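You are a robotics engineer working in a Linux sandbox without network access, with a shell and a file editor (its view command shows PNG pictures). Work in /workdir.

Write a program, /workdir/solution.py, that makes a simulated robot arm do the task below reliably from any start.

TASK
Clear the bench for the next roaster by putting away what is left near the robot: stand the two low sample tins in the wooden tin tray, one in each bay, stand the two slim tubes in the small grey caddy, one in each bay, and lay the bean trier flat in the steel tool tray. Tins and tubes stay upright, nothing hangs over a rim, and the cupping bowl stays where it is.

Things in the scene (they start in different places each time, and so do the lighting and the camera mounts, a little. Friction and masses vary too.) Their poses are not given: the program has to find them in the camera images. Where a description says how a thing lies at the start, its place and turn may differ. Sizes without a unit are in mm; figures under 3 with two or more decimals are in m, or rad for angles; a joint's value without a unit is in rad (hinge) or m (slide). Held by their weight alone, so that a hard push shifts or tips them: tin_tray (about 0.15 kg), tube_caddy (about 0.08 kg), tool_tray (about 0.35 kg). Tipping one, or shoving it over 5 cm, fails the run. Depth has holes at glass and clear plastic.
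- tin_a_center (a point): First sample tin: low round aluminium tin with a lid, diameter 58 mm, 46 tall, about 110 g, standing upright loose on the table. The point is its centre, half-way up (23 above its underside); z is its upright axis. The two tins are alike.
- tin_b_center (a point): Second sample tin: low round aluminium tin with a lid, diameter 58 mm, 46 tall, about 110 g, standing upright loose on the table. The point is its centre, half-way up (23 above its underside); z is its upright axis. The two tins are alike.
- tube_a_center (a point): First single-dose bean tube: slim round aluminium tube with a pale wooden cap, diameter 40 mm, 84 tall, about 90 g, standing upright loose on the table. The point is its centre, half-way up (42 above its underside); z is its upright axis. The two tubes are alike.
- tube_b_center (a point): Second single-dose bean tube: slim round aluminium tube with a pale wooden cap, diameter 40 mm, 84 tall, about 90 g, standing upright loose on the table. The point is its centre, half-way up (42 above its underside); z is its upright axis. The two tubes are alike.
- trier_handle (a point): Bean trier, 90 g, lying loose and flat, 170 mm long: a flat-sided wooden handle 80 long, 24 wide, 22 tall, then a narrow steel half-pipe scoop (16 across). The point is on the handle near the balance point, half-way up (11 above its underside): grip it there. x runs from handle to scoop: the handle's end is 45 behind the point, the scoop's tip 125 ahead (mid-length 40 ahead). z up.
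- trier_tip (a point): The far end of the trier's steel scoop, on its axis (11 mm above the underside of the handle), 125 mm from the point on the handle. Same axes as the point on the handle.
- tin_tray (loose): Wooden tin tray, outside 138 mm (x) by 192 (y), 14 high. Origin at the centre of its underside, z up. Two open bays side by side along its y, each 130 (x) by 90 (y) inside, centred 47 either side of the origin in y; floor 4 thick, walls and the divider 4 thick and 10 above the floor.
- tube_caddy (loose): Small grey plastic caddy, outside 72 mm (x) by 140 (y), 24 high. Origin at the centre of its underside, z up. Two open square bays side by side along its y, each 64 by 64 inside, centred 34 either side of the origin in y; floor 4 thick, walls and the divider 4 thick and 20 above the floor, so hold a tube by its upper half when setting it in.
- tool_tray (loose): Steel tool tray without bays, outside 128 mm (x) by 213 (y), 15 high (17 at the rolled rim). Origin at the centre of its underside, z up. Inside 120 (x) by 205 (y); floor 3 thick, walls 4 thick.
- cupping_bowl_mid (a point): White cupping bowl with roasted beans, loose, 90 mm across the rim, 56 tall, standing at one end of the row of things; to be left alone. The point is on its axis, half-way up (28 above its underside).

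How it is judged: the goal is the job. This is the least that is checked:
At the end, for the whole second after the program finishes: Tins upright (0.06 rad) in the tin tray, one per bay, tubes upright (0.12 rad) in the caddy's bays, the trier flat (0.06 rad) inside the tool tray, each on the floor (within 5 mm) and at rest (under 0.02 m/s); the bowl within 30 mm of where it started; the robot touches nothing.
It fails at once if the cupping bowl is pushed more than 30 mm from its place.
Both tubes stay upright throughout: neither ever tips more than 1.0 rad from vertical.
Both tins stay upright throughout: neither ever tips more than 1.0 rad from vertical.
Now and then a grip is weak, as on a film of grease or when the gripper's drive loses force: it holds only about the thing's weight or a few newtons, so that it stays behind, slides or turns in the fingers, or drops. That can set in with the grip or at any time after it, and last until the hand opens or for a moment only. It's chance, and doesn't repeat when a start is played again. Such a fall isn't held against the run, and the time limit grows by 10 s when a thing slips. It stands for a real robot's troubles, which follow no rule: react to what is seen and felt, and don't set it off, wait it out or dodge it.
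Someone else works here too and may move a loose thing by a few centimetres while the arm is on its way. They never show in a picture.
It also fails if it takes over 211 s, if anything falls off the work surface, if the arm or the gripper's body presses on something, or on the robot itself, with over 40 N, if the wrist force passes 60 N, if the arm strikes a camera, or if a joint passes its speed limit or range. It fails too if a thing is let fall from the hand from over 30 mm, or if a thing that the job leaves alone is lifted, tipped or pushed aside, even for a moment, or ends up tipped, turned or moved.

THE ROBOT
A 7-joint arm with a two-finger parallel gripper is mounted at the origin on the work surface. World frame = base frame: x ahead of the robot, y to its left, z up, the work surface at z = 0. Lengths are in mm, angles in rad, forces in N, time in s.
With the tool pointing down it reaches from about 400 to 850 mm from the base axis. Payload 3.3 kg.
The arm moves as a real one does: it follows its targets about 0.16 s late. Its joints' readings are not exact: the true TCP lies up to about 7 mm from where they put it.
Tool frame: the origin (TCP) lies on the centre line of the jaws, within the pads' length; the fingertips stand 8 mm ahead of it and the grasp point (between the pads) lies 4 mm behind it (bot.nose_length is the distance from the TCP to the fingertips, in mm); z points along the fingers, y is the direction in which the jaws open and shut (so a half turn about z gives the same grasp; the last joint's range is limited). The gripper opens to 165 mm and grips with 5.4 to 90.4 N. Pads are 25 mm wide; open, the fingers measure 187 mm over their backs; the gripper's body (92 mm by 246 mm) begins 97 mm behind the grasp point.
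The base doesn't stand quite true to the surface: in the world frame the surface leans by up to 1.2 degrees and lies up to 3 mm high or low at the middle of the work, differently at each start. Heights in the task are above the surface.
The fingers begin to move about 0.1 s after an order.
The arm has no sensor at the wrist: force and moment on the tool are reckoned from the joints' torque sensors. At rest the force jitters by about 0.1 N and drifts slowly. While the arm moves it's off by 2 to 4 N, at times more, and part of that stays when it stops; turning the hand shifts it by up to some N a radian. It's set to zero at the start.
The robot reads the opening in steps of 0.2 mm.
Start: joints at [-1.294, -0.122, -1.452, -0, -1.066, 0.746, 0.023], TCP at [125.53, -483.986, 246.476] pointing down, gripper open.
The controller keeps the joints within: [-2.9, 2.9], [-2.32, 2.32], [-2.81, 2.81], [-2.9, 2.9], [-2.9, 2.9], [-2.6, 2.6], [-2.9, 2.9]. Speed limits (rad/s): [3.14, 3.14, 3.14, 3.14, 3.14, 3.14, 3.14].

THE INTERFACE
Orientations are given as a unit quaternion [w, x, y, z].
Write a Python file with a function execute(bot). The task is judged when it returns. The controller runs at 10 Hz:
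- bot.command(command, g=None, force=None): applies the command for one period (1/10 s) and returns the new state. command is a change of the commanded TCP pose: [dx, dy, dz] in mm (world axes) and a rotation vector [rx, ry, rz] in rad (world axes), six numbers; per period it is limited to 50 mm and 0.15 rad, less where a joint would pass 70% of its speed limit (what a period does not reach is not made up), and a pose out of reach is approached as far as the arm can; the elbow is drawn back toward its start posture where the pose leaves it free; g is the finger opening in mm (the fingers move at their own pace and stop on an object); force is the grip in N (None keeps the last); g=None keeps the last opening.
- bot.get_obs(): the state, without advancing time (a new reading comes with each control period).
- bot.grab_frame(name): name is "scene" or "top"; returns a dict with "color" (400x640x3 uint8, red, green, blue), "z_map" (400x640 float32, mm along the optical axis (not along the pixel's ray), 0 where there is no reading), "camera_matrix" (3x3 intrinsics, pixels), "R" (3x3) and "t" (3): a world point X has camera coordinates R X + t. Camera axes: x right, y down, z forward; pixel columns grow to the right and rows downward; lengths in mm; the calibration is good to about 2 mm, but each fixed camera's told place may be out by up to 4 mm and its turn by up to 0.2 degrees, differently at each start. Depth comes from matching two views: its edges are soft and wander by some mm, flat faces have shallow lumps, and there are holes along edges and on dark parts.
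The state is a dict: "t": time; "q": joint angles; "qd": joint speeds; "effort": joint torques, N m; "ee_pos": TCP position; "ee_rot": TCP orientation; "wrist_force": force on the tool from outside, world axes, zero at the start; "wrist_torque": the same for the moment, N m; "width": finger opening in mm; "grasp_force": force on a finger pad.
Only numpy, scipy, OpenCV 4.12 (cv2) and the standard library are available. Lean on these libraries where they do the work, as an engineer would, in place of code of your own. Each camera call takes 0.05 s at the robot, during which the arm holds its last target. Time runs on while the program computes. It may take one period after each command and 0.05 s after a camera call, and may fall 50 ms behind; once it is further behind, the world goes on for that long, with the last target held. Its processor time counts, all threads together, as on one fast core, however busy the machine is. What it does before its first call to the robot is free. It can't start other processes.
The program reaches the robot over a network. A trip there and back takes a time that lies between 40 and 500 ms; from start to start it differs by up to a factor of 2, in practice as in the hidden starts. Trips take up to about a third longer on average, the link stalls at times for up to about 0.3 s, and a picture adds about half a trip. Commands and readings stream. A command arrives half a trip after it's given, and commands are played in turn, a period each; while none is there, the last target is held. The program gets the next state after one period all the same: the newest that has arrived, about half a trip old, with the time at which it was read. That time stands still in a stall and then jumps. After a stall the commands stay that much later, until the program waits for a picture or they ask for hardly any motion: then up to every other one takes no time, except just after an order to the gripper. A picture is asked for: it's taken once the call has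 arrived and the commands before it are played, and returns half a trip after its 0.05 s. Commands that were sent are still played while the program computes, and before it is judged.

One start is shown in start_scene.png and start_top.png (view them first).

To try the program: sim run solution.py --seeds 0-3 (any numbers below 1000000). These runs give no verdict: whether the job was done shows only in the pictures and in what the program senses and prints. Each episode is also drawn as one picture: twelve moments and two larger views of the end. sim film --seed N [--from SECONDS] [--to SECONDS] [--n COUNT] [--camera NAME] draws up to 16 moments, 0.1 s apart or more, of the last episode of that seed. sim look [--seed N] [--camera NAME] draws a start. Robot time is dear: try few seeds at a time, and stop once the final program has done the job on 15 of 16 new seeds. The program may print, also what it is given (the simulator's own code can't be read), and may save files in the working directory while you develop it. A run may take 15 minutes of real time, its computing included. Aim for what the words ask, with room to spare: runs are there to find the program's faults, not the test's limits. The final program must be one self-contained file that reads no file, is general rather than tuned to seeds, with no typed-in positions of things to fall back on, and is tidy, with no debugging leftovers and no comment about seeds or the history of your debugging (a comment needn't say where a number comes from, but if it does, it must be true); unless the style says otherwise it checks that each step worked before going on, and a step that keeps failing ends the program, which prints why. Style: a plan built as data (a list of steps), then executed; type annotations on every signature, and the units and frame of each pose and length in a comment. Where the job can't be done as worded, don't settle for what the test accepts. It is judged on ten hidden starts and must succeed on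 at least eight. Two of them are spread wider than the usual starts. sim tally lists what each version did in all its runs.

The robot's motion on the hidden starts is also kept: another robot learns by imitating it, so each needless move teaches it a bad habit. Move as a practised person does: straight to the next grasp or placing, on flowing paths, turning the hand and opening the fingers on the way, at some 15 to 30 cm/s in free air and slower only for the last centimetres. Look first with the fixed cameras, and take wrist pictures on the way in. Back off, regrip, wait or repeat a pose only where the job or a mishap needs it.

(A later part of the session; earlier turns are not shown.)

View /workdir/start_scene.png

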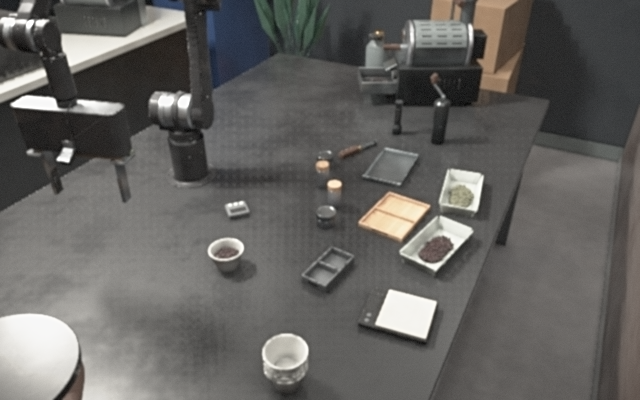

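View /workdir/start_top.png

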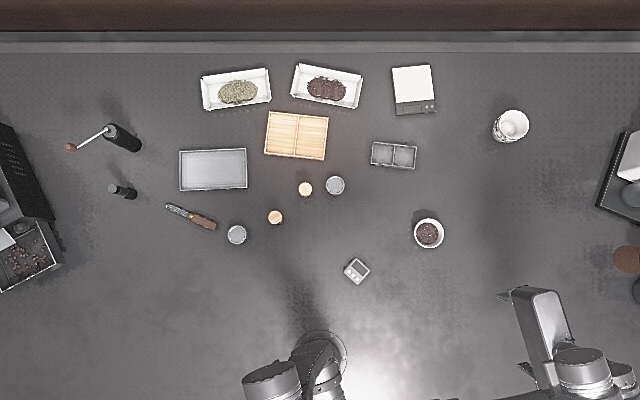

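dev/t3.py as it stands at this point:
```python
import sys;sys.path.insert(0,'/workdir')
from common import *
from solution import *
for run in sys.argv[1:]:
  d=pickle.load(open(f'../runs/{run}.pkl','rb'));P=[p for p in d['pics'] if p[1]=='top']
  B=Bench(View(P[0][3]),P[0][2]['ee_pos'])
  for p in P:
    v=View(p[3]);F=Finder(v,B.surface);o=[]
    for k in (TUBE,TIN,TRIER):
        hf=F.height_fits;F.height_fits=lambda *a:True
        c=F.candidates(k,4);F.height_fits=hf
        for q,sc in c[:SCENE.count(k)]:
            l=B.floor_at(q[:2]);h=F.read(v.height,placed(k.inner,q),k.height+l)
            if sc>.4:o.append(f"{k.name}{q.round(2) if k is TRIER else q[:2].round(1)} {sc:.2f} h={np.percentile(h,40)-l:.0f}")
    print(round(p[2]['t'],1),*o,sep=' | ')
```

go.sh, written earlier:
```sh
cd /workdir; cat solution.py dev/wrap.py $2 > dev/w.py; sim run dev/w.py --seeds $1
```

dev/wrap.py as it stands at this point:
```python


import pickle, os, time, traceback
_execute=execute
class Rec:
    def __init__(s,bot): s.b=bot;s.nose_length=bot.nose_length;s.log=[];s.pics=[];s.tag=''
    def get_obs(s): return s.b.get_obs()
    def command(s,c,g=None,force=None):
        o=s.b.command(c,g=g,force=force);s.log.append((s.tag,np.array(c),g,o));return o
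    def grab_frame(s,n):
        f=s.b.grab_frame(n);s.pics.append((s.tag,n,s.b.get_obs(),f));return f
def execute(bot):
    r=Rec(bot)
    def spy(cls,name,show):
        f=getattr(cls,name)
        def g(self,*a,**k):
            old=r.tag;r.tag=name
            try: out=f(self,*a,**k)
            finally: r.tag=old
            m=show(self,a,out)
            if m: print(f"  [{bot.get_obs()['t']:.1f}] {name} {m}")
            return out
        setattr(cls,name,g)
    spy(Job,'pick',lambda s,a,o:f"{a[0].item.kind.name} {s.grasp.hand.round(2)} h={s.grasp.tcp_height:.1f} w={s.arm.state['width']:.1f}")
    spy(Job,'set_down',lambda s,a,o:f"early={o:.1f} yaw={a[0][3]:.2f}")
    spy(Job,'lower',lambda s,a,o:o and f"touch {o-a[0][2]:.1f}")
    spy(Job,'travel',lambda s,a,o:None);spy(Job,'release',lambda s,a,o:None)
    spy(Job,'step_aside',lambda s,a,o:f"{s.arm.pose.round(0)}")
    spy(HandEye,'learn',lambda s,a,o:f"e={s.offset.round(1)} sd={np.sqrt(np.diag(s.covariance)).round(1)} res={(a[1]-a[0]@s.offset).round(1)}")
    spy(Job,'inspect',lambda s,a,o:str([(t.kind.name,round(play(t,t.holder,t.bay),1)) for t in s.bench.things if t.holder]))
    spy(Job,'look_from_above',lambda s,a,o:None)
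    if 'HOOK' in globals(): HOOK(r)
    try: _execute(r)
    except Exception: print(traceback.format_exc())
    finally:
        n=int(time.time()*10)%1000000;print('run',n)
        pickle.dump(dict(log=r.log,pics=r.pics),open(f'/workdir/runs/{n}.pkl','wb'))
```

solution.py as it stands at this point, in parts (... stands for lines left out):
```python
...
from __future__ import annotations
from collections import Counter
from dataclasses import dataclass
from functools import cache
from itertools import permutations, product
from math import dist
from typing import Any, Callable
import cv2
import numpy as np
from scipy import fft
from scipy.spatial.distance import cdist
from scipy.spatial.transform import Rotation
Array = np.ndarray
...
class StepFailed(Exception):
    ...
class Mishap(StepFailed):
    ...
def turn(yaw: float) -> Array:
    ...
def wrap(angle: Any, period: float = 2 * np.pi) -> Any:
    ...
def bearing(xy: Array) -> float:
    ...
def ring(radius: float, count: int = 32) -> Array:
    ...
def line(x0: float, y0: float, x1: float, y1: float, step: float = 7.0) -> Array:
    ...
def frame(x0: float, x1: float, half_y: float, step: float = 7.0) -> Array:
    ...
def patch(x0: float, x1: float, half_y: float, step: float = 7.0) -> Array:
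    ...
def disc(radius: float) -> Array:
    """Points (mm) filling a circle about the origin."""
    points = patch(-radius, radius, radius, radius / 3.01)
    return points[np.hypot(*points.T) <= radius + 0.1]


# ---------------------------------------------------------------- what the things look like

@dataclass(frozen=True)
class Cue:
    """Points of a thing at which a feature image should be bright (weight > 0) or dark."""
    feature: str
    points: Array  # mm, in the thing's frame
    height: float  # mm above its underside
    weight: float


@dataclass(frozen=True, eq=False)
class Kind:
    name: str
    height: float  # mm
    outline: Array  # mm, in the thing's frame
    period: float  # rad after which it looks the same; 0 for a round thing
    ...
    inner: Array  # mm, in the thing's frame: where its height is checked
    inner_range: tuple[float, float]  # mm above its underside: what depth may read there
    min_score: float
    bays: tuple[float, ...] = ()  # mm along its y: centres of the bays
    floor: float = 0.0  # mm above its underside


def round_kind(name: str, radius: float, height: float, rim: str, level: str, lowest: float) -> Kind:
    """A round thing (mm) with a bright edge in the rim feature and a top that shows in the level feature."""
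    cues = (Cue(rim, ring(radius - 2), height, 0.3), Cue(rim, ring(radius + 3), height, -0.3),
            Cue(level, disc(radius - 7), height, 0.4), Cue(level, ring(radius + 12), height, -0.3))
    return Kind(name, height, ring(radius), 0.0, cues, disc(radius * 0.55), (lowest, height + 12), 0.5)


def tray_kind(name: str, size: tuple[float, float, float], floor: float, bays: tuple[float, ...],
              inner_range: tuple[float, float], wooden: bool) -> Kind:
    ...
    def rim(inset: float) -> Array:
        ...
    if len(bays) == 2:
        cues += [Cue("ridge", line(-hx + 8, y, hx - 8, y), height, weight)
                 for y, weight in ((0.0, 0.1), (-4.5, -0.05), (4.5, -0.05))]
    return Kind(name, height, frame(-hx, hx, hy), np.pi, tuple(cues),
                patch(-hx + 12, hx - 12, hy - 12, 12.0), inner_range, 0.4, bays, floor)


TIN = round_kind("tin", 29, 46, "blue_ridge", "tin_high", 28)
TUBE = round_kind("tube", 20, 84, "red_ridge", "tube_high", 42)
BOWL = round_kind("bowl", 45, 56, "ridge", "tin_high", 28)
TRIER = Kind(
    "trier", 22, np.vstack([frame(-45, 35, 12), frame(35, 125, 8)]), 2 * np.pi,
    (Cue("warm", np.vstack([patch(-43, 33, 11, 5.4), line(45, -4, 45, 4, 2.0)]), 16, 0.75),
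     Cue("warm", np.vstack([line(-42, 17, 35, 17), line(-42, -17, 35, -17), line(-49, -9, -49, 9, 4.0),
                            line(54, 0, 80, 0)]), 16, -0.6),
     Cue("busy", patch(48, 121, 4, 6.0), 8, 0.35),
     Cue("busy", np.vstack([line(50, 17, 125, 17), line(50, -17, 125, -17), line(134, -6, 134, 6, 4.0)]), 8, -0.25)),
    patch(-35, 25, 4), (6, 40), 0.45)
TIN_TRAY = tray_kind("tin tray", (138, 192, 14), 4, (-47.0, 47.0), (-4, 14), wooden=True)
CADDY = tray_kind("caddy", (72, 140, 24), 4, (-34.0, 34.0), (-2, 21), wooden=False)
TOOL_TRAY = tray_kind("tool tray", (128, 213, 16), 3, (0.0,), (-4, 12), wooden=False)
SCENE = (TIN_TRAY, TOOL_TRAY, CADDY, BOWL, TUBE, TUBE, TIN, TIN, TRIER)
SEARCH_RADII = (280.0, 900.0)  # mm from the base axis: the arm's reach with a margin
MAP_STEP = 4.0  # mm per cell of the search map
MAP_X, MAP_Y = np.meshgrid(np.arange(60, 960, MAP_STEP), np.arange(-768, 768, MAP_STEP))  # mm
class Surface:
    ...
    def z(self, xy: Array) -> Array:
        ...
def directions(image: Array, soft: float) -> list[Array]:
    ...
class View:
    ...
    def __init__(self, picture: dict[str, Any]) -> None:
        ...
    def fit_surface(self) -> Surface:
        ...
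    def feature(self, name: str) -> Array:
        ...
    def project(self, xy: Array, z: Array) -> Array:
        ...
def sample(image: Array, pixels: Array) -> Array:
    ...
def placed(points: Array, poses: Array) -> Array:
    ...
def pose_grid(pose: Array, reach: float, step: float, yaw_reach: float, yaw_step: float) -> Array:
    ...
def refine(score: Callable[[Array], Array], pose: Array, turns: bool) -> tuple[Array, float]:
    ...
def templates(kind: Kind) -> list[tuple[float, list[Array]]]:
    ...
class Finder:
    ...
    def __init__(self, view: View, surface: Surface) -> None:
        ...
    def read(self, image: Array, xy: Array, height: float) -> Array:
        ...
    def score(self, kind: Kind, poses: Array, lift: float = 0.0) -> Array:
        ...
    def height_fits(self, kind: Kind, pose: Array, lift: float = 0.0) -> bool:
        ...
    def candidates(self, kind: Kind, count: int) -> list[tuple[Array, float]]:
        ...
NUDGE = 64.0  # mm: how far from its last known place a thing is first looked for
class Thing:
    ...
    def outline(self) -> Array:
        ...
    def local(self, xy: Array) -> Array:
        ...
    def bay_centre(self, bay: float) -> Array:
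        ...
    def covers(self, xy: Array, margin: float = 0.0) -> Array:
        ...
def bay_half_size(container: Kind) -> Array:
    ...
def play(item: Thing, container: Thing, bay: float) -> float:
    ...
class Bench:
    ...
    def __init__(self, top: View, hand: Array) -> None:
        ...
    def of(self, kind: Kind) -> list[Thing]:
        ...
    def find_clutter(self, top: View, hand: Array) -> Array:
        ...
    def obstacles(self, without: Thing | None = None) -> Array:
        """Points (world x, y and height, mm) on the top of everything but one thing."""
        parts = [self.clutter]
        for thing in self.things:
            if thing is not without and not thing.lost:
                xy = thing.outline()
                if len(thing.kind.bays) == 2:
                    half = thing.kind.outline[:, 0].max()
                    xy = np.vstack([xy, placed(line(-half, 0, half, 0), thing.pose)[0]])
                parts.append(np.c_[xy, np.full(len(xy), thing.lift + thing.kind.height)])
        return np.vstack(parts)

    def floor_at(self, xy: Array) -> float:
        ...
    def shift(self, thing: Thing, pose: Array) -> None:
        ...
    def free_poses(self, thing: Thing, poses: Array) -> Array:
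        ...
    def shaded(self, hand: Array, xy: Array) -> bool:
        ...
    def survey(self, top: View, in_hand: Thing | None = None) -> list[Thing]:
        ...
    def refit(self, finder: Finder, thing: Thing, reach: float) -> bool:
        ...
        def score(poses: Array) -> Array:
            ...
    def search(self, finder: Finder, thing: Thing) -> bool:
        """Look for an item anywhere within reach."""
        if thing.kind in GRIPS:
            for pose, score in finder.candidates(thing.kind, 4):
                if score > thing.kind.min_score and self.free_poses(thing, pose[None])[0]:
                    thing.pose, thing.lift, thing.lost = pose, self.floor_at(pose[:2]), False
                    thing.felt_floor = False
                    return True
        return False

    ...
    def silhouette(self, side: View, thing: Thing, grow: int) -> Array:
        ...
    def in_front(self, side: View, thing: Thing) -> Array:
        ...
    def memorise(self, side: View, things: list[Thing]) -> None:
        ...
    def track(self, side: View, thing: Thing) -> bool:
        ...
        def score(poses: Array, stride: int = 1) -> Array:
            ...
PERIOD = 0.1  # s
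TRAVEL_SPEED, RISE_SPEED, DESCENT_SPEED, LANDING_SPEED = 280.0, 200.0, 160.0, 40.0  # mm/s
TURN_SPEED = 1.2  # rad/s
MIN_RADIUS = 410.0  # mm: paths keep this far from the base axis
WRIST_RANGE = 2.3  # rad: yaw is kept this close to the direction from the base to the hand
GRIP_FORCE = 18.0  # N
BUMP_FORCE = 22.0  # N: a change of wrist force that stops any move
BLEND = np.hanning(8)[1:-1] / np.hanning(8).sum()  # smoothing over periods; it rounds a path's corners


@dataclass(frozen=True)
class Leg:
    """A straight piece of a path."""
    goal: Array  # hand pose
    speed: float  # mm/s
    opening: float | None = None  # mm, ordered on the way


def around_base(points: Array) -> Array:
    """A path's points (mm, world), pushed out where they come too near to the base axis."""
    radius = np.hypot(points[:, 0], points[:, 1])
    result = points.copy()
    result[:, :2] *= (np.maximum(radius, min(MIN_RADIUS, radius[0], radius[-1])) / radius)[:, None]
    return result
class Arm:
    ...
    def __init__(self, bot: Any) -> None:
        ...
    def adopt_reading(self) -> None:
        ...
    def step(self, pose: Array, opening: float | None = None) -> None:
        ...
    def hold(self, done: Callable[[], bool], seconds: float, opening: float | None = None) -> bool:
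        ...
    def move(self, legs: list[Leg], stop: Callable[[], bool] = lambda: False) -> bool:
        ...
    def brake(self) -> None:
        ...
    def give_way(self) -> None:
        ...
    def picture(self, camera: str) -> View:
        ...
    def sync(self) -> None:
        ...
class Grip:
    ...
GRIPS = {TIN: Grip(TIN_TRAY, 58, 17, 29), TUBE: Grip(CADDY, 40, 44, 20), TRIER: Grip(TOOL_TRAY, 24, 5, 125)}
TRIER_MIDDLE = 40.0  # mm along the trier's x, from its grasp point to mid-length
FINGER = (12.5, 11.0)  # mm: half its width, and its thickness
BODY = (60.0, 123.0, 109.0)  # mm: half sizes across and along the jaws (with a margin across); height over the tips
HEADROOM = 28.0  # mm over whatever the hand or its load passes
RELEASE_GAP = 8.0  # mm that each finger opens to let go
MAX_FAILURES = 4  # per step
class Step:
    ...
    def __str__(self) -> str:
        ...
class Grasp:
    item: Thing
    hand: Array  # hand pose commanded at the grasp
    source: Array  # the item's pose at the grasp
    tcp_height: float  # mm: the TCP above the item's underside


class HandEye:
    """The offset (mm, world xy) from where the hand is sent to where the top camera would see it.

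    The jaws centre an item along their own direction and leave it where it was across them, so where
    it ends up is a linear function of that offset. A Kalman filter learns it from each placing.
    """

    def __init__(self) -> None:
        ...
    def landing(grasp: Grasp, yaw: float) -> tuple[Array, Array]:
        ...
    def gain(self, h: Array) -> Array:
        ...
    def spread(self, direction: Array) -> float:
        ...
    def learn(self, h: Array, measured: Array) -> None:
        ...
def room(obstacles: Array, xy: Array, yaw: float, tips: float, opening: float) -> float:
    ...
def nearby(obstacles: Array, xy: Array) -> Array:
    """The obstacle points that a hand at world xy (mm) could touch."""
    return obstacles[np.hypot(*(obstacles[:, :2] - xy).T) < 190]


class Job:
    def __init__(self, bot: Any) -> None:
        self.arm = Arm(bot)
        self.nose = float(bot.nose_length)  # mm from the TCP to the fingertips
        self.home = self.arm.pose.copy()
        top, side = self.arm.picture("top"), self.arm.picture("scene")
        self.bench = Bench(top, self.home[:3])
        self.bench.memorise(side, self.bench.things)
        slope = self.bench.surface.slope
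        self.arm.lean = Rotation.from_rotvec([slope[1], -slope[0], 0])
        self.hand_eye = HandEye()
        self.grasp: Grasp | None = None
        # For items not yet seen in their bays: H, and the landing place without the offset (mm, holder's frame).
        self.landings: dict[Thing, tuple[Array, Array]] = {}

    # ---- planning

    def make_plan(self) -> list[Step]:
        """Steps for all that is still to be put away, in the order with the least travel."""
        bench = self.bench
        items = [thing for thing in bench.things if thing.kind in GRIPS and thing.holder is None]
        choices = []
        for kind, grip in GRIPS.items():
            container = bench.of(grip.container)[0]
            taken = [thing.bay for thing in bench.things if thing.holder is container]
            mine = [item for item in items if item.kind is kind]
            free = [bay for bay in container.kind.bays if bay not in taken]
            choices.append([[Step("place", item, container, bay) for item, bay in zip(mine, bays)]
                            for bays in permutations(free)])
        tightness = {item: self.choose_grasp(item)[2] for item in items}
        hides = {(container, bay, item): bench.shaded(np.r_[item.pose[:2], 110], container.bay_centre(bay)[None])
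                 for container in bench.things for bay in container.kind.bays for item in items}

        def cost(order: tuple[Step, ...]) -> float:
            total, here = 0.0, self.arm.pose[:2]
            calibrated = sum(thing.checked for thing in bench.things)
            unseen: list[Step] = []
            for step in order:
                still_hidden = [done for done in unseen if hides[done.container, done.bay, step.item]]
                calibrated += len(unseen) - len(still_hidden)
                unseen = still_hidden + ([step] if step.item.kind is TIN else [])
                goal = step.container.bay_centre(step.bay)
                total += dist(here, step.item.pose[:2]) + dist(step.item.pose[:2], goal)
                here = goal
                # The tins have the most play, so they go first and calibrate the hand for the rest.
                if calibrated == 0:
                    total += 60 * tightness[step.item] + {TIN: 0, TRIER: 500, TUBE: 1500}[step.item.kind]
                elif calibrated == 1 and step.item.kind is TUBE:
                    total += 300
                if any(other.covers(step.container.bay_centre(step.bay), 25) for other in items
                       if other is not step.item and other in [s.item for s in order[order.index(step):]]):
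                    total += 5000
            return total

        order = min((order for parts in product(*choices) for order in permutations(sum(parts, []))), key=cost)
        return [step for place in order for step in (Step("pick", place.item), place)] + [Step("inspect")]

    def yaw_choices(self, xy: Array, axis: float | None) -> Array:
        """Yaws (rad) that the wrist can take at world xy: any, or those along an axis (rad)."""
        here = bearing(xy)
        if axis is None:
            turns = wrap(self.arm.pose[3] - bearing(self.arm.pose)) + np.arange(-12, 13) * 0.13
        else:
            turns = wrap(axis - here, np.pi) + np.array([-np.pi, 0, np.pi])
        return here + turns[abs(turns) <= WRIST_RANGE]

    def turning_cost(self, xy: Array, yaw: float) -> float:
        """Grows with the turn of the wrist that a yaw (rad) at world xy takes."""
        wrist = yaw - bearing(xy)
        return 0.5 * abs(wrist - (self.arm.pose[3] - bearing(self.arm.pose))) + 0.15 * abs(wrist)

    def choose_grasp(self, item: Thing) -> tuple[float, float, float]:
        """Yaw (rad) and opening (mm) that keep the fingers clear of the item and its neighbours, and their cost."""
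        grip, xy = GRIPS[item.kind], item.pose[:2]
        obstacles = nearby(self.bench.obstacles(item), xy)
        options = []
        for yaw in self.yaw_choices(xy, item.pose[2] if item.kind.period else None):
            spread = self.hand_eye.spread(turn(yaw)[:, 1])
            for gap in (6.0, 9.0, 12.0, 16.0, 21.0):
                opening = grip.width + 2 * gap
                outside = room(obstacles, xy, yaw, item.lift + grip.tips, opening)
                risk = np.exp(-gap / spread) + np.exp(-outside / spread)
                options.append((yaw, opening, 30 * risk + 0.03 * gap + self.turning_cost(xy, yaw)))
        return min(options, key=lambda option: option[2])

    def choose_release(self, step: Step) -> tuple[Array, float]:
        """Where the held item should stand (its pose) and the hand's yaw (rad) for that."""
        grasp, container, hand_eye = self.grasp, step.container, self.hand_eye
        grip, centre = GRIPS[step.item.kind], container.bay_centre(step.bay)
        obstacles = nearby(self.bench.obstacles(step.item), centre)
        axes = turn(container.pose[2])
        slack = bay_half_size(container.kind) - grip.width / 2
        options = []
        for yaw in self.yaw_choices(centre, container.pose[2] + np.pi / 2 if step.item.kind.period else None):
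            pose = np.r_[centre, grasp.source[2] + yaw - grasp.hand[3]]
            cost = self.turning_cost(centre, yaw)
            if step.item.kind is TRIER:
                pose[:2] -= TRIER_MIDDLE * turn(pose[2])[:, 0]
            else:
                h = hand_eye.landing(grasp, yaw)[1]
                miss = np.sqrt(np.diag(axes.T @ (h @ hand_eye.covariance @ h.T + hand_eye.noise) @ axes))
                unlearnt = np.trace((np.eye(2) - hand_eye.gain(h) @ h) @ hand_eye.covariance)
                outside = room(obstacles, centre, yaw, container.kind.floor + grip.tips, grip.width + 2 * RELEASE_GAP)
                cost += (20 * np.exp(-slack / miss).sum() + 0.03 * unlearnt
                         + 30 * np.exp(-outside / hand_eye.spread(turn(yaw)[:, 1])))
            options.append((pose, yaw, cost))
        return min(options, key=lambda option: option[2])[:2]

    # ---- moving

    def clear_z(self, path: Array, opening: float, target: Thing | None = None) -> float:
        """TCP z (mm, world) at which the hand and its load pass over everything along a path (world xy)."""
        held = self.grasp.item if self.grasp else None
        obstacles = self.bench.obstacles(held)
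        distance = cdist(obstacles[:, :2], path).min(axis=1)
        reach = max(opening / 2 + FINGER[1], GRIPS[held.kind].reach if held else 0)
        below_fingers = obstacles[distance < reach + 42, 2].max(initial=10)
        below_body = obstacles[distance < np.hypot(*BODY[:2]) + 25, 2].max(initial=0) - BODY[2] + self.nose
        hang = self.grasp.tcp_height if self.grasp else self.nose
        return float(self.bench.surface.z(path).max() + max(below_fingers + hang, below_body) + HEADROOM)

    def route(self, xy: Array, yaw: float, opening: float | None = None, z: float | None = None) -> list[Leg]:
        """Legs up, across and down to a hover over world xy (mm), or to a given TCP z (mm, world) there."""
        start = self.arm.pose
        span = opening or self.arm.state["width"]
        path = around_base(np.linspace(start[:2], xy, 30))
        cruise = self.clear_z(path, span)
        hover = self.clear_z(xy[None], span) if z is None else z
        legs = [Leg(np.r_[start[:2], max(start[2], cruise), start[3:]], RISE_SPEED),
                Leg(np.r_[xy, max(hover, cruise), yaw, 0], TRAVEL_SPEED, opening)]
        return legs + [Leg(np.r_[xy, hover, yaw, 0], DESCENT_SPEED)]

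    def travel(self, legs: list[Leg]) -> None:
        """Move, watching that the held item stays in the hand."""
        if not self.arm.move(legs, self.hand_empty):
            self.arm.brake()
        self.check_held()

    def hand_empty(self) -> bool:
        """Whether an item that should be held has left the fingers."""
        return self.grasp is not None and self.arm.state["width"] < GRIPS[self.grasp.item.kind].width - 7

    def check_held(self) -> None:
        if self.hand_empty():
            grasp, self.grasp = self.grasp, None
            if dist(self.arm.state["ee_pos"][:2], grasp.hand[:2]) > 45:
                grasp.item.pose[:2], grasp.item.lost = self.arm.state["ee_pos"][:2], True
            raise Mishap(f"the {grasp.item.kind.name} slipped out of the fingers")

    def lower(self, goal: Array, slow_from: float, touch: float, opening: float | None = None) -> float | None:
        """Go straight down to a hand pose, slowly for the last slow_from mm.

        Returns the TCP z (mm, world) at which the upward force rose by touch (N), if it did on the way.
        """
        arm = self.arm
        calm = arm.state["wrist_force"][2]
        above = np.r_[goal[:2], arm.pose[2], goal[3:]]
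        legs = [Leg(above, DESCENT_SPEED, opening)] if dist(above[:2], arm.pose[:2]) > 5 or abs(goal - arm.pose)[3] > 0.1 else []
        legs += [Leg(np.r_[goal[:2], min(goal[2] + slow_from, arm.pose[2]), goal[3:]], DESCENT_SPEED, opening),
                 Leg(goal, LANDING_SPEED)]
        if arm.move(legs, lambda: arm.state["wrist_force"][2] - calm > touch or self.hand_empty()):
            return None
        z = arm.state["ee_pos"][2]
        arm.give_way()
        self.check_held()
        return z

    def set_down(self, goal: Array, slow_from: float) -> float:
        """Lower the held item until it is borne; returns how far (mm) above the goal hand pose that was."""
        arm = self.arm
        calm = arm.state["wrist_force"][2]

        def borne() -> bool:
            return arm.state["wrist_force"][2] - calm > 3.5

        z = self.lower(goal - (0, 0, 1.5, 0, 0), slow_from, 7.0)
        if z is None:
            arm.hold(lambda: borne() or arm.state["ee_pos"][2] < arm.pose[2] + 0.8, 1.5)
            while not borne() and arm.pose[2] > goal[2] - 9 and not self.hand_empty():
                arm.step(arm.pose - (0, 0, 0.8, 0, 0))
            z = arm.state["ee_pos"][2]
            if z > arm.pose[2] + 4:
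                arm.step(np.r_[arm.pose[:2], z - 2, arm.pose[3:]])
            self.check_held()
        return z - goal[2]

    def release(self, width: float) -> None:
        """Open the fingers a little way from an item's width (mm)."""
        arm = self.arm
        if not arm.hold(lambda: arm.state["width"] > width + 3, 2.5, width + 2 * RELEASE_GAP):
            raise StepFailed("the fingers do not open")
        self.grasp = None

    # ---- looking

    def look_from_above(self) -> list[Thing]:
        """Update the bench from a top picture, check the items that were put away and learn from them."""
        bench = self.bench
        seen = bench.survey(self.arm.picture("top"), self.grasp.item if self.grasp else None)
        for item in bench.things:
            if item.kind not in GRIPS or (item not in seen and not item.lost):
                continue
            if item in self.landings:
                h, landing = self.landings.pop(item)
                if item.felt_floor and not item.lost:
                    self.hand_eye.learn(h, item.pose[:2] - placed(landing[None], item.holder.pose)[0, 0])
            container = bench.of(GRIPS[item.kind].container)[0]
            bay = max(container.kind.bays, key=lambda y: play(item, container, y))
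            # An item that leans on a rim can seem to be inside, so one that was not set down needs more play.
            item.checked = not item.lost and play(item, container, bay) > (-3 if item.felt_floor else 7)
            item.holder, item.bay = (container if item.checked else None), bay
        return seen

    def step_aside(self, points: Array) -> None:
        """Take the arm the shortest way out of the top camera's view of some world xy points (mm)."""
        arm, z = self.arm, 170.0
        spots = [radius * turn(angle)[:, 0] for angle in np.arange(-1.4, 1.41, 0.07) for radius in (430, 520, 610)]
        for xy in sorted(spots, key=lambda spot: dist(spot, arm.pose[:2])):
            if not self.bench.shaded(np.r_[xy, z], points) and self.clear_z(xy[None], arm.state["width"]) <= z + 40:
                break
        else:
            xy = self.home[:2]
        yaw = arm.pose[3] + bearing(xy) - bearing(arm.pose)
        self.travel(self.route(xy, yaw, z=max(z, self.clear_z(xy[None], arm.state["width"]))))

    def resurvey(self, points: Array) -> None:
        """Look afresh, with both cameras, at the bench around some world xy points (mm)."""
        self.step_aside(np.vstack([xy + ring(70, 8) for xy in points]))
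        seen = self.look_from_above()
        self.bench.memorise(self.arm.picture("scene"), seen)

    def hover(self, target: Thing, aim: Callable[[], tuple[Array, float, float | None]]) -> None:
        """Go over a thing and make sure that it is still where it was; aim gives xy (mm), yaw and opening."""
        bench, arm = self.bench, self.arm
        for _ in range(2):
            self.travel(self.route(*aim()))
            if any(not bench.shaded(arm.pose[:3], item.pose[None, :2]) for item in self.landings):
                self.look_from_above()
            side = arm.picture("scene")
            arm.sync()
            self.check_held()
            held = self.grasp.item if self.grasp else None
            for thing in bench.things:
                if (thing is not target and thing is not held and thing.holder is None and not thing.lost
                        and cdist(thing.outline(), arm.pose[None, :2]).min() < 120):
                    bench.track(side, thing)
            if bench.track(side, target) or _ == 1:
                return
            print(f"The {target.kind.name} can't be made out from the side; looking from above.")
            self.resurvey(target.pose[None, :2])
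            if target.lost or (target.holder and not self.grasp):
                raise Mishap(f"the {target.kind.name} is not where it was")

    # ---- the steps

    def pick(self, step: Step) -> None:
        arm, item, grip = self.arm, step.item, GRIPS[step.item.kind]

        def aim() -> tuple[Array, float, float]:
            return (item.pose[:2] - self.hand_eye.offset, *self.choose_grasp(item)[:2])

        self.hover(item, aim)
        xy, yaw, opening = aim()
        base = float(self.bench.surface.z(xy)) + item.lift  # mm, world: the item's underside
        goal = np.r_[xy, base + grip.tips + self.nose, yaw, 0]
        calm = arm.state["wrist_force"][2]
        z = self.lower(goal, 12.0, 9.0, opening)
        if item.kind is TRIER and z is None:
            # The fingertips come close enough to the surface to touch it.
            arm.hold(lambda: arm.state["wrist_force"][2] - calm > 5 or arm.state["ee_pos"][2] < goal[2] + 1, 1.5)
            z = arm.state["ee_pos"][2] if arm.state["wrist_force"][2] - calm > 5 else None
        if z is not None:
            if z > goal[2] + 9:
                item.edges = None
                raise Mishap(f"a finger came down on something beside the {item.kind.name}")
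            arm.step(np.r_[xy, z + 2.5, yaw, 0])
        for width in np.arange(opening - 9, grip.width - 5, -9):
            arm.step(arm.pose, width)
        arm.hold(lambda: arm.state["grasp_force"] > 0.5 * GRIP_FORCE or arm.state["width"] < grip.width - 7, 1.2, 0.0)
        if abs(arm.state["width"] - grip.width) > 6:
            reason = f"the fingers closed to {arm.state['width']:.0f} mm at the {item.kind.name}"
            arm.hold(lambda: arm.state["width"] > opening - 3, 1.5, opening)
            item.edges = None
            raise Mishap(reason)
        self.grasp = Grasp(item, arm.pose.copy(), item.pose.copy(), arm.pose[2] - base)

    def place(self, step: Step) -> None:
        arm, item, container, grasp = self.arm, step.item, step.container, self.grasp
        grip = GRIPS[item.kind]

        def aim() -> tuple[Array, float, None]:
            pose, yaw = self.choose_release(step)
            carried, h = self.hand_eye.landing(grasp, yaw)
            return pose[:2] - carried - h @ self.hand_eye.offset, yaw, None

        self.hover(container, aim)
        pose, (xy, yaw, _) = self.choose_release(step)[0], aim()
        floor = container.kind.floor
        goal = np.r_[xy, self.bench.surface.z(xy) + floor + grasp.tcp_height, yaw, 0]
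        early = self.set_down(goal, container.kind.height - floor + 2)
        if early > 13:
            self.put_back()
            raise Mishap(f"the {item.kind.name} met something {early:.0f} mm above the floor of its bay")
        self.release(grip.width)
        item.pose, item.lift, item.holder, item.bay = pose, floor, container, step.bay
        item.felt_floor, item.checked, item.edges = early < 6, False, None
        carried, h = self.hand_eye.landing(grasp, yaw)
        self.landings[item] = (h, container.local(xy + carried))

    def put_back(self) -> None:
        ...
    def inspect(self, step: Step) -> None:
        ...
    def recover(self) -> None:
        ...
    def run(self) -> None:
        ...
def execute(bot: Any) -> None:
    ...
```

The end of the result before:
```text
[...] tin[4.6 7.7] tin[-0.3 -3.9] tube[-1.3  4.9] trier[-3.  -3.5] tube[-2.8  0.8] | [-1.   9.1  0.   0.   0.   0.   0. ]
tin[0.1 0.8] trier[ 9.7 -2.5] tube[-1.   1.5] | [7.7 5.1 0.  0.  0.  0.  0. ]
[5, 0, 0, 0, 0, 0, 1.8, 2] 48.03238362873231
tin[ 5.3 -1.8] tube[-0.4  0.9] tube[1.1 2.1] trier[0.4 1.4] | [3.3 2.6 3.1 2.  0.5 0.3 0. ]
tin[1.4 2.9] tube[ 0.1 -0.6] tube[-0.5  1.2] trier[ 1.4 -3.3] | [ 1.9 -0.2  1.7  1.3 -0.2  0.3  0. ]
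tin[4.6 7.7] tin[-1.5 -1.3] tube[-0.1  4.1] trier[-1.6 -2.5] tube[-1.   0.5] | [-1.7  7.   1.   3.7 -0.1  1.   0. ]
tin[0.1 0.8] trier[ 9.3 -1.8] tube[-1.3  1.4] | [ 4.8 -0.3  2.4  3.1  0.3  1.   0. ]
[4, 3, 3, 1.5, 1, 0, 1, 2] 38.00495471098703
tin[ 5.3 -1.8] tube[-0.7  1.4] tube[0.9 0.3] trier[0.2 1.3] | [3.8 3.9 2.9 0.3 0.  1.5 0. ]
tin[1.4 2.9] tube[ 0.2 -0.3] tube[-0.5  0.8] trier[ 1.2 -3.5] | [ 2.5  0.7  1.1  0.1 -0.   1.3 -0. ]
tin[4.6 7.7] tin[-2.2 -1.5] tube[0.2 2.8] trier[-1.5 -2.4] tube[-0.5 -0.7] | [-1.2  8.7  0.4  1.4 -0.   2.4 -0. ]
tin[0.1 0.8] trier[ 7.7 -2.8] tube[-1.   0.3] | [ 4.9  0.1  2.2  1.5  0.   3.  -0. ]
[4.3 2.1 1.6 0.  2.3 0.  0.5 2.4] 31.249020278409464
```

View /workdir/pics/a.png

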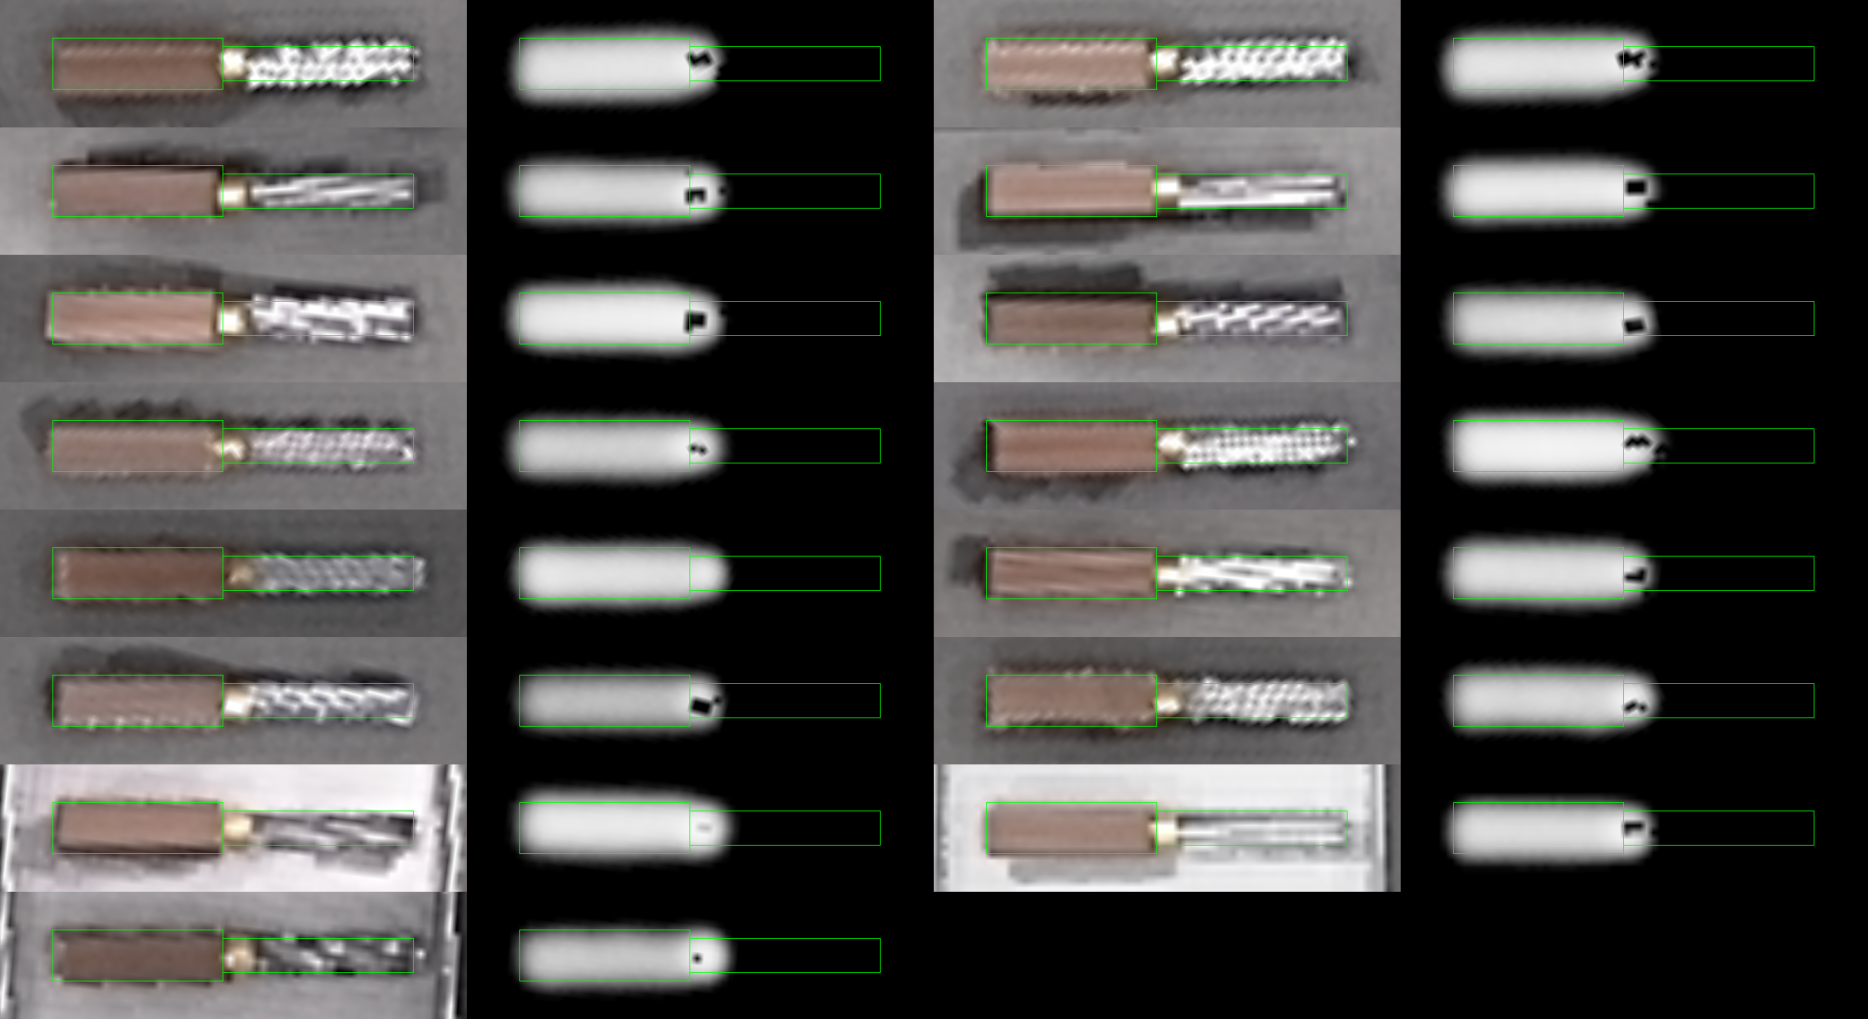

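```bash
cd /workdir; cat > dev/ed.py <<'E'
s=open('/workdir/solution.py').read()
def rep(a,b):
    global s
    assert s.count(a)==1,(s.count(a),a)
    s=s.replace(a,b)
def between(a,b,new):
    global s
    i=s.index(a);j=s.index(b,i);s=s[:i]+new+s[j:]
def save(): open('/workdir/solution.py','w').write(s)
E
cd dev; python3 - <<'E'
from ed import *
between('class HandEye:','def room(','''class HandEye:
    """The offset (mm, world xy) from where the hand is sent to where the top camera would see it.

    The jaws centre an item along their own direction and leave it where it was across them, so where
    it ends up is a linear function of that offset. A Kalman filter learns it from each placing.
    """

    def __init__(self, middle: Array) -> None:
        self.middle = middle  # mm, world xy
        # Terms (mm): shifts along x, y, away from the base and around it; scale and turn at 400 mm.
        self.terms = np.zeros(6)
        self.covariance = np.diag([4.3, 4.3, 2.5, 2.0, 1.0, 2.0]) ** 2

    def basis(self, xy: Array) -> Array:
        """The 2x6 matrix that gives the offset at world xy (mm) from the terms."""
        x, y = (xy - self.middle) / 400
        return np.c_[np.eye(2), turn(bearing(xy)), (x, y), (-y, x)]

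    def offset(self, xy: Array) -> Array:
        return self.basis(xy) @ self.terms

    def spread(self, xy: Array, direction: Array) -> float:
        """Standard deviation (mm) of the hand's place relative to a thing at world xy, along a direction."""
        row = direction @ self.basis(xy)
        return float(np.sqrt(row @ self.covariance @ row + 2.2 ** 2))

    def landing(self, grasp: Grasp, xy: Array, yaw: float) -> Landing:
        """How the held item will land when it is let go near world xy (mm) at a yaw (rad)."""
        across = turn(yaw)[:, 0]
        carried = np.outer(across, turn(grasp.hand[3])[:, 0])
        noise = np.eye(2) * 1.2 ** 2 + (grasp.item.kind is TRIER) * np.outer(across, across) * 2.5 ** 2
        return Landing(carried @ (grasp.source[:2] - grasp.hand[:2]),
                       self.basis(xy) - carried @ self.basis(grasp.hand[:2]), noise)

    def scatter(self, landing: Landing) -> Array:
        """Covariance (mm^2, world) of the landing place."""
        return landing.h @ self.covariance @ landing.h.T + landing.noise

    def gain(self, landing: Landing) -> Array:
        return self.covariance @ landing.h.T @ np.linalg.inv(self.scatter(landing))

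    def doubt_after(self, landing: Landing, xy: Array) -> float:
        """Variance (mm^2) of the offset at world xy that will be left once a landing has been seen."""
        left = self.covariance - self.gain(landing) @ landing.h @ self.covariance
        return float(np.trace(self.basis(xy) @ left @ self.basis(xy).T))

    def learn(self, landing: Landing, measured: Array) -> None:
        """Take in how far (mm, world xy) an item landed from the commanded hand, unless that is wildly off."""
        surprise = measured - landing.shift - landing.h @ self.terms
        if surprise @ np.linalg.solve(self.scatter(landing), surprise) < 20:
            gain = self.gain(landing)
            self.terms = self.terms + gain @ surprise
            self.covariance = self.covariance - gain @ landing.h @ self.covariance


''')
rep('class HandEye:','''@dataclass(frozen=True)
class Landing:
    """An item lands at the commanded hand xy + shift + h @ (the hand-eye terms), in mm, world."""
    shift: Array
    h: Array
    noise: Array  # mm^2: covariance of what that leaves out


class HandEye:''')
rep("self.hand_eye = HandEye()","self.hand_eye = HandEye(self.bench.surface.middle)")
rep('''        # For items not yet seen in their bays: H, and the landing place without the offset (mm, holder's frame).
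        self.landings: dict[Thing, tuple[Array, Array]] = {}''','''        # Items put down but not yet seen, each with the commanded hand xy (mm, in its holder's frame).
        self.landings: dict[Thing, tuple[Landing, Array]] = {}''')
rep("self.hand_eye.spread(turn(yaw)[:, 1])\n            for","self.hand_eye.spread(xy, turn(yaw)[:, 1])\n            for")
between("                h = hand_eye.landing(grasp, yaw)[1]","            options.append((pose","""                landing = hand_eye.landing(grasp, centre, yaw)
                miss = np.sqrt(np.diag(axes.T @ hand_eye.scatter(landing) @ axes))
                outside = room(obstacles, centre, yaw, container.kind.floor + grip.tips, grip.width + 2 * RELEASE_GAP)
                cost += (20 * np.exp(-slack / miss).sum()
                         + 30 * np.exp(-outside / hand_eye.spread(centre, turn(yaw)[:, 1]))
                         + 0.04 * hand_eye.doubt_after(landing, self.bench.of(CADDY)[0].pose[:2]))
""")
rep('''                h, landing = self.landings.pop(item)
                if item.felt_floor and not item.lost:
                    self.hand_eye.learn(h, item.pose[:2] - placed(landing[None], item.holder.pose)[0, 0])
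''','''                landing, hand = self.landings.pop(item)
                if item.felt_floor and not item.lost:
                    self.hand_eye.learn(landing, item.pose[:2] - placed(hand[None], item.holder.pose)[0, 0])
''')
rep("(item.pose[:2] - self.hand_eye.offset, *","(item.pose[:2] - self.hand_eye.offset(item.pose[:2]), *")
rep('''            carried, h = self.hand_eye.landing(grasp, yaw)
            return pose[:2] - carried - h @ self.hand_eye.offset, yaw, None
''','''            landing = self.hand_eye.landing(grasp, pose[:2], yaw)
            return pose[:2] - landing.shift - landing.h @ self.hand_eye.terms, yaw, None
''')
rep('''        carried, h = self.hand_eye.landing(grasp, yaw)
        self.landings[item] = (h, container.local(xy + carried))
''','''        self.landings[item] = (self.hand_eye.landing(grasp, xy, yaw), container.local(xy))
''')
rep('''        floor = container.kind.floor
''','''        footprint = placed(item.kind.outline, pose)[0]
        if any(other.covers(footprint).any() for other in self.bench.things
               if other.kind in GRIPS and other is not item):
            raise Mishap(f"something is in the way in the {container.kind.name}")
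        floor = container.kind.floor
''')
rep("            if thing is not without and not thing.lost:\n","            if thing is not without:\n")
rep("goal - (0, 0, 1.5, 0, 0)","goal - (0, 0, 2.5, 0, 0)")
rep('''        if not self.arm.move(legs, self.hand_empty):
            self.arm.brake()
        self.check_held()
''','''        arm = self.arm
        if not arm.move(legs, lambda: self.hand_empty() or self.grip_fails_at_lift()):
            if self.grip_fails_at_lift():
                self.regrip()
                finished = arm.move(legs, self.hand_empty)
            else:
                finished = False
            if not finished:
                arm.brake()
        self.check_held()

    def grip_fails_at_lift(self) -> bool:
        """Whether the grip has lost its force while the item is still at or just over where it stood."""
        return (self.grasp is not None and not self.hand_empty() and self.arm.state["grasp_force"] < 0.4 * GRIP_FORCE
                and dist(self.arm.pose[:3], self.grasp.hand[:3]) < 17)

    def regrip(self) -> None:
        """Let the item stand again and take a fresh hold."""
        grasp = self.grasp
        width = GRIPS[grasp.item.kind].width
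        print(f"The grip on the {grasp.item.kind.name} is weak; gripping again.")
        self.arm.move([Leg(grasp.hand, DESCENT_SPEED)])
        self.release(width)
        self.close_on(grasp.item, width + 2 * RELEASE_GAP)
        self.grasp = grasp

    def close_on(self, item: Thing, opening: float) -> None:
        """Close the fingers from an opening (mm), gently enough not to knock the item, and check the hold."""
        arm, width = self.arm, GRIPS[item.kind].width
        for order in np.arange(opening - 10, width - 5, -10):
            arm.step(arm.pose, order)
        arm.step(arm.pose, 0.0)
        arm.hold(lambda: arm.state["grasp_force"] > 0.5 * GRIP_FORCE or arm.state["width"] < width - 7, 1.5)
        if abs(arm.state["width"] - width) > 6:
            reason = f"the fingers closed to {arm.state['width']:.0f} mm at the {item.kind.name}"
            arm.hold(lambda: arm.state["width"] > opening - 3, 1.5, opening)
            item.edges = None
            raise Mishap(reason)
''')
between("        for width in np.arange(opening - 9","        self.grasp = Grasp(","        self.close_on(item, opening)\n")
between("        for _ in range(2):\n            self.travel","    # ---- the steps",'''        for surveyed in (False, True):
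            self.travel(self.route(*aim()))
            if any(not bench.shaded(arm.pose[:3], item.pose[None, :2]) for item in self.landings):
                self.look_from_above()
            side = arm.picture("scene")
            arm.sync()
            self.check_held()
            held = self.grasp.item if self.grasp else None
            for thing in bench.things:
                if (thing is not target and thing is not held and thing.holder is None and not thing.lost
                        and cdist(thing.outline(), arm.pose[None, :2]).min() < 120):
                    bench.track(side, thing)
            if not bench.track(side, target) and not surveyed:
                print(f"The {target.kind.name} can't be made out from the side; looking from above.")
                self.resurvey(target.pose[None, :2])
            else:
                surveyed = None
            if any(thing.lost for thing in bench.things) or target.holder:
                raise Mishap("an item is not where it was")
            if surveyed is None:
                return

''')
between("            if not bench.track(side, target) and not surveyed:","    # ---- the steps",'''            sure = bench.track(side, target) or surveyed
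            if not sure:
                print(f"The {target.kind.name} can't be made out from the side; looking from above.")
                self.resurvey(target.pose[None, :2])
            if any(thing.lost for thing in bench.things) or target.holder:
                raise Mishap("an item is not where it was")
            if sure:
                return

''')
rep('''            for pose, score in finder.candidates(thing.kind, 4):
''','''            # Bare wood between the tins resembles the trier's handle, so a match there comes last.
            wood = self.of(TIN_TRAY)[0]
            for pose, score in sorted(finder.candidates(thing.kind, 8),
                                      key=lambda fit: thing.kind is TRIER and bool(wood.covers(fit[0][:2], 10))):
''')
rep('''            Cue(level, disc(radius - 7), height, 0.4), Cue(level, ring(radius + 12), height, -0.3))
''','''            Cue(level, disc(radius - 7), height, 0.4), Cue(level, ring(radius + 12), height, -0.3), *more)
''')
rep("rim: str, level: str, lowest: float)","rim: str, level: str, lowest: float, *more: Cue)")
rep('"blue_ridge", "tin_high", 28)','''"blue_ridge", "tin_high", 28,
                 Cue("warm", ring(24), 46, -0.25), Cue("warm", ring(33), 46, 0.25))  # for a tin on wood''')
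save()
w=open('wrap.py').read()
w=w.replace('''f"e={s.offset.round(1)} sd={np.sqrt(np.diag(s.covariance)).round(1)} res={(a[1]-a[0]@s.offset).round(1)}"''','''f"e={s.terms.round(1)} res={(a[1]-a[0].shift-a[0].h@s.terms).round(1)}"''').replace("_execute=execute","_execute=execute\nnp.set_printoptions(suppress=True)")
open('wrap.py','w').write(w)
E
cat > drop.py <<'E'

def HOOK(r):
    st=dict(done=set(),n=0);cmd=r.command;init=Job.__init__
    def ini(self,bot): st['job']=self;self.grasp=None;init(self,bot)
    Job.__init__=ini
    def command(c,g=None,force=None):
        j=st['job'];gr=j.grasp
        if st['n']>0:
            st['n']-=1;g=st['w'] if st['n']>0 else 0.
        elif gr and gr.item.kind not in st['done'] and dist(j.arm.pose[:2],gr.hand[:2])>70:
            st['done'].add(gr.item.kind);st['n']=2;g=st['w']=GRIPS[gr.item.kind].width+6;print('  HOOK drop',gr.item.kind.name,j.arm.pose.round(0))
        return cmd(c,g,force)
    r.command=command
E
python3 t3.py 181250|cut -c1-230|tail -3; sh go.sh 4-6 dev/drop.py
```

```text
52.6 | tube[554.5 351.4] 0.86 h=79 | tube[555.4 283.4] 0.69 h=58 | tin[ 572. -424.] 0.69 h=39 | tin[ 569.4 -333.4] 0.68 h=48 | trier[660.6  -10.9    1.47] 0.71 h=16
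53.8 | tube[554.  351.4] 0.83 h=75 | tube[555.5 283.5] 0.73 h=63 | tin[ 571.5 -424. ] 0.71 h=42 | tin[ 569.4 -333.5] 0.61 h=50 | trier[660.6  -11.6    1.47] 0.70 h=16
55.3 | tube[554.  351.4] 0.84 h=78 | tube[555.4 283.5] 0.74 h=66 | tin[ 572.5 -424.5] 0.70 h=40 | tin[ 569.4 -333.5] 0.66 h=49 | trier[660.5  -11.     1.47] 0.71 h=16
seed 4: ran (14.14 s, 0.53 s of it while the program computed)
  peaks (forces smoothed over 0.04 s; joint_speed as a share of its limit): {'wrist_N': 2.48, 'joint_speed': 0.18}
  printed:
      [6.3] pick tin [ 501.4  -214.9    25.97   -0.01    0.  ] h=25.0 w=57.6
      HOOK drop tin [ 513. -137.  100.    0.    0.]
    Could not place the tin: the tin slipped out of the fingers.
      [9.0] step_aside [597. 127. 170.   0.   0.]
      [11.7] step_aside [438. 425. 170.   1.   0.]
    Stopped: a tin is nowhere to be found.
    run 185038
seed 5: ran (66.61 s, 0.93 s of it while the program computed)
  peaks (forces smoothed over 0.04 s; joint_speed as a share of its limit): {'wrist_N': 7.01, 'joint_speed': 0.53}
  printed:
      [8.0] pick tin [406.6  140.5   27.36   0.34   0.  ] h=25.0 w=57.6
      HOOK drop tin [483. 125. 101.   0.   0.]
    Could not place the tin: the tin slipped out of the fingers.
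      [11.6] step_aside [557. 249. 170.   0.   0.]
      [17.8] pick tin [546.1   71.1   26.45  -0.91   0.  ] h=25.0 w=57.8
      [21.5] set_down early=-1.2 yaw=-0.92
      [25.5] learn e=[1.6 1.2 0.6 0.2 0.  0.3] res=[-0.   0.3]
      [28.7] pick trier [327.53 354.31  18.93   0.2    0.  ] h=13.0 w=23.9
      HOOK drop trier [403. 304.  93.   1.   0.]
    Could not place the trier: the trier slipped out of the fingers.
      [31.9] step_aside [493. 359. 170.   2.   0.]
      [37.8] pick trier [422.86 290.41  18.02   1.1    0.  ] h=13.0 w=23.9
      [41.6] set_down early=-0.8 yaw=1.46
      [46.4] pick tin [507.48 116.93  27.17   1.44   0.  ] h=25.0 w=57.8
      [48.8] learn e=[1.6 1.3 0.5 0.3 0.  0.4] res=[0.2 1.3]
      [51.2] set_down early=-1.3 yaw=1.20
      [54.8] learn e=[1.6 1.3 0.5 0.3 0.  0.4] res=[-0.  0.]
      [57.7] pick tube [ 440.31 -148.99   49.36    0.12    0.  ] h=52.0 w=39.6
      HOOK drop tube [ 518. -174.  161.    0.    0.]
    Could not place the tube: the tube slipped out of the fingers.
      [61.2] step_aside [ 517. -324.  170.   -0.    0.]
      [63.7] step_aside [ 438. -425.  170.   -0.    0.]
    Stopped: a tube is nowhere to be found.
    run 185755
seed 6: ran (76.37 s, 0.52 s of it while the program computed)
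  peaks (forces smoothed over 0.04 s; joint_speed as a share of its limit): {'wrist_N': 10.4, 'joint_speed': 0.36}
  printed:
      [6.6] pick tin [507.1  -58.    25.06  -0.5    0.  ] h=25.0 w=57.8
      HOOK drop tin [585. -54.  99.  -0.   0.]
    Could not place the tin: the tin slipped out of the fingers.
      [9.8] step_aside [ 573. -209.  170.   -1.    0.]
      [14.2] pick tin [ 544.   -152.6    24.56   -0.27    0.  ] h=25.0 w=57.6
      [17.7] set_down early=-0.4 yaw=-0.07
      [22.1] pick tin [566.5  -34.    24.31  -0.05   0.  ] h=25.0 w=57.6
      [25.7] set_down early=-0.3 yaw=0.85
      [28.5] learn e=[ 0.2  2.3 -0.   0.5 -0.   0.2] res=[-0.   0.2]
      [28.5] learn e=[ 1.4  2.1  0.3  0.5 -0.   0.2] res=[-0.1 -0.1]
      [30.8] pick tube [439.16  28.31  52.96   0.86   0.  ] h=52.0 w=39.6
      HOOK drop tube [465. -49. 105.   1.   0.]
    Could not place the tube: the tube slipped out of the fingers.
      [33.4] step_aside [ 538. -287.  170.    0.    0.]
      [38.0] pick tube [462.22 -55.15  52.64   0.74   0.  ] h=52.0 w=39.6
      [42.9] set_down early=-6.6 yaw=0.30
      [46.5] learn e=[2.  1.  0.1 0.9 0.3 2.1] res=[0.8 0.1]
      [48.9] pick trier [ 347.72 -417.77   14.97   -1.01    0.  ] h=13.0 w=23.9
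      HOOK drop trier [ 374. -341.  127.   -1.    0.]
    Could not place the trier: the trier slipped out of the fingers.
      [51.9] step_aside [429.  30. 170.   0.   0.]
      [56.1] pick tube [501.28  94.09  52.19   0.43   0.  ] h=52.0 w=39.6
      [61.4] set_down early=-1.8 yaw=-0.62
      [66.4] pick trier [ 438.16 -268.06   13.87   -1.54    0.  ] h=13.0 w=23.9
      [70.6] learn e=[2.1 0.8 0.  1.1 0.3 2.3] res=[ 0.3 -0. ]
      [72.2] set_down early=0.7 yaw=-1.61
      [74.5] step_aside [420. 306. 170.  -1.   0.]
      [74.9] learn e=[1.9 1.1 0.6 1.  0.4 2.4] res=[0.2 1.5]
      [74.9] inspect [('tube', 8.7), ('tube', 11.4), ('tin', 12.9), ('tin', 14.6), ('trier', 15.1)]
    Done: every item was seen in its place.
    run 185995
seed 4 drawn, picture: /workdir/pics/film_31_4.png
seed 5 drawn, picture: /workdir/pics/film_31_5.png
seed 6 drawn, picture: /workdir/pics/film_31_6.png
3 run
```

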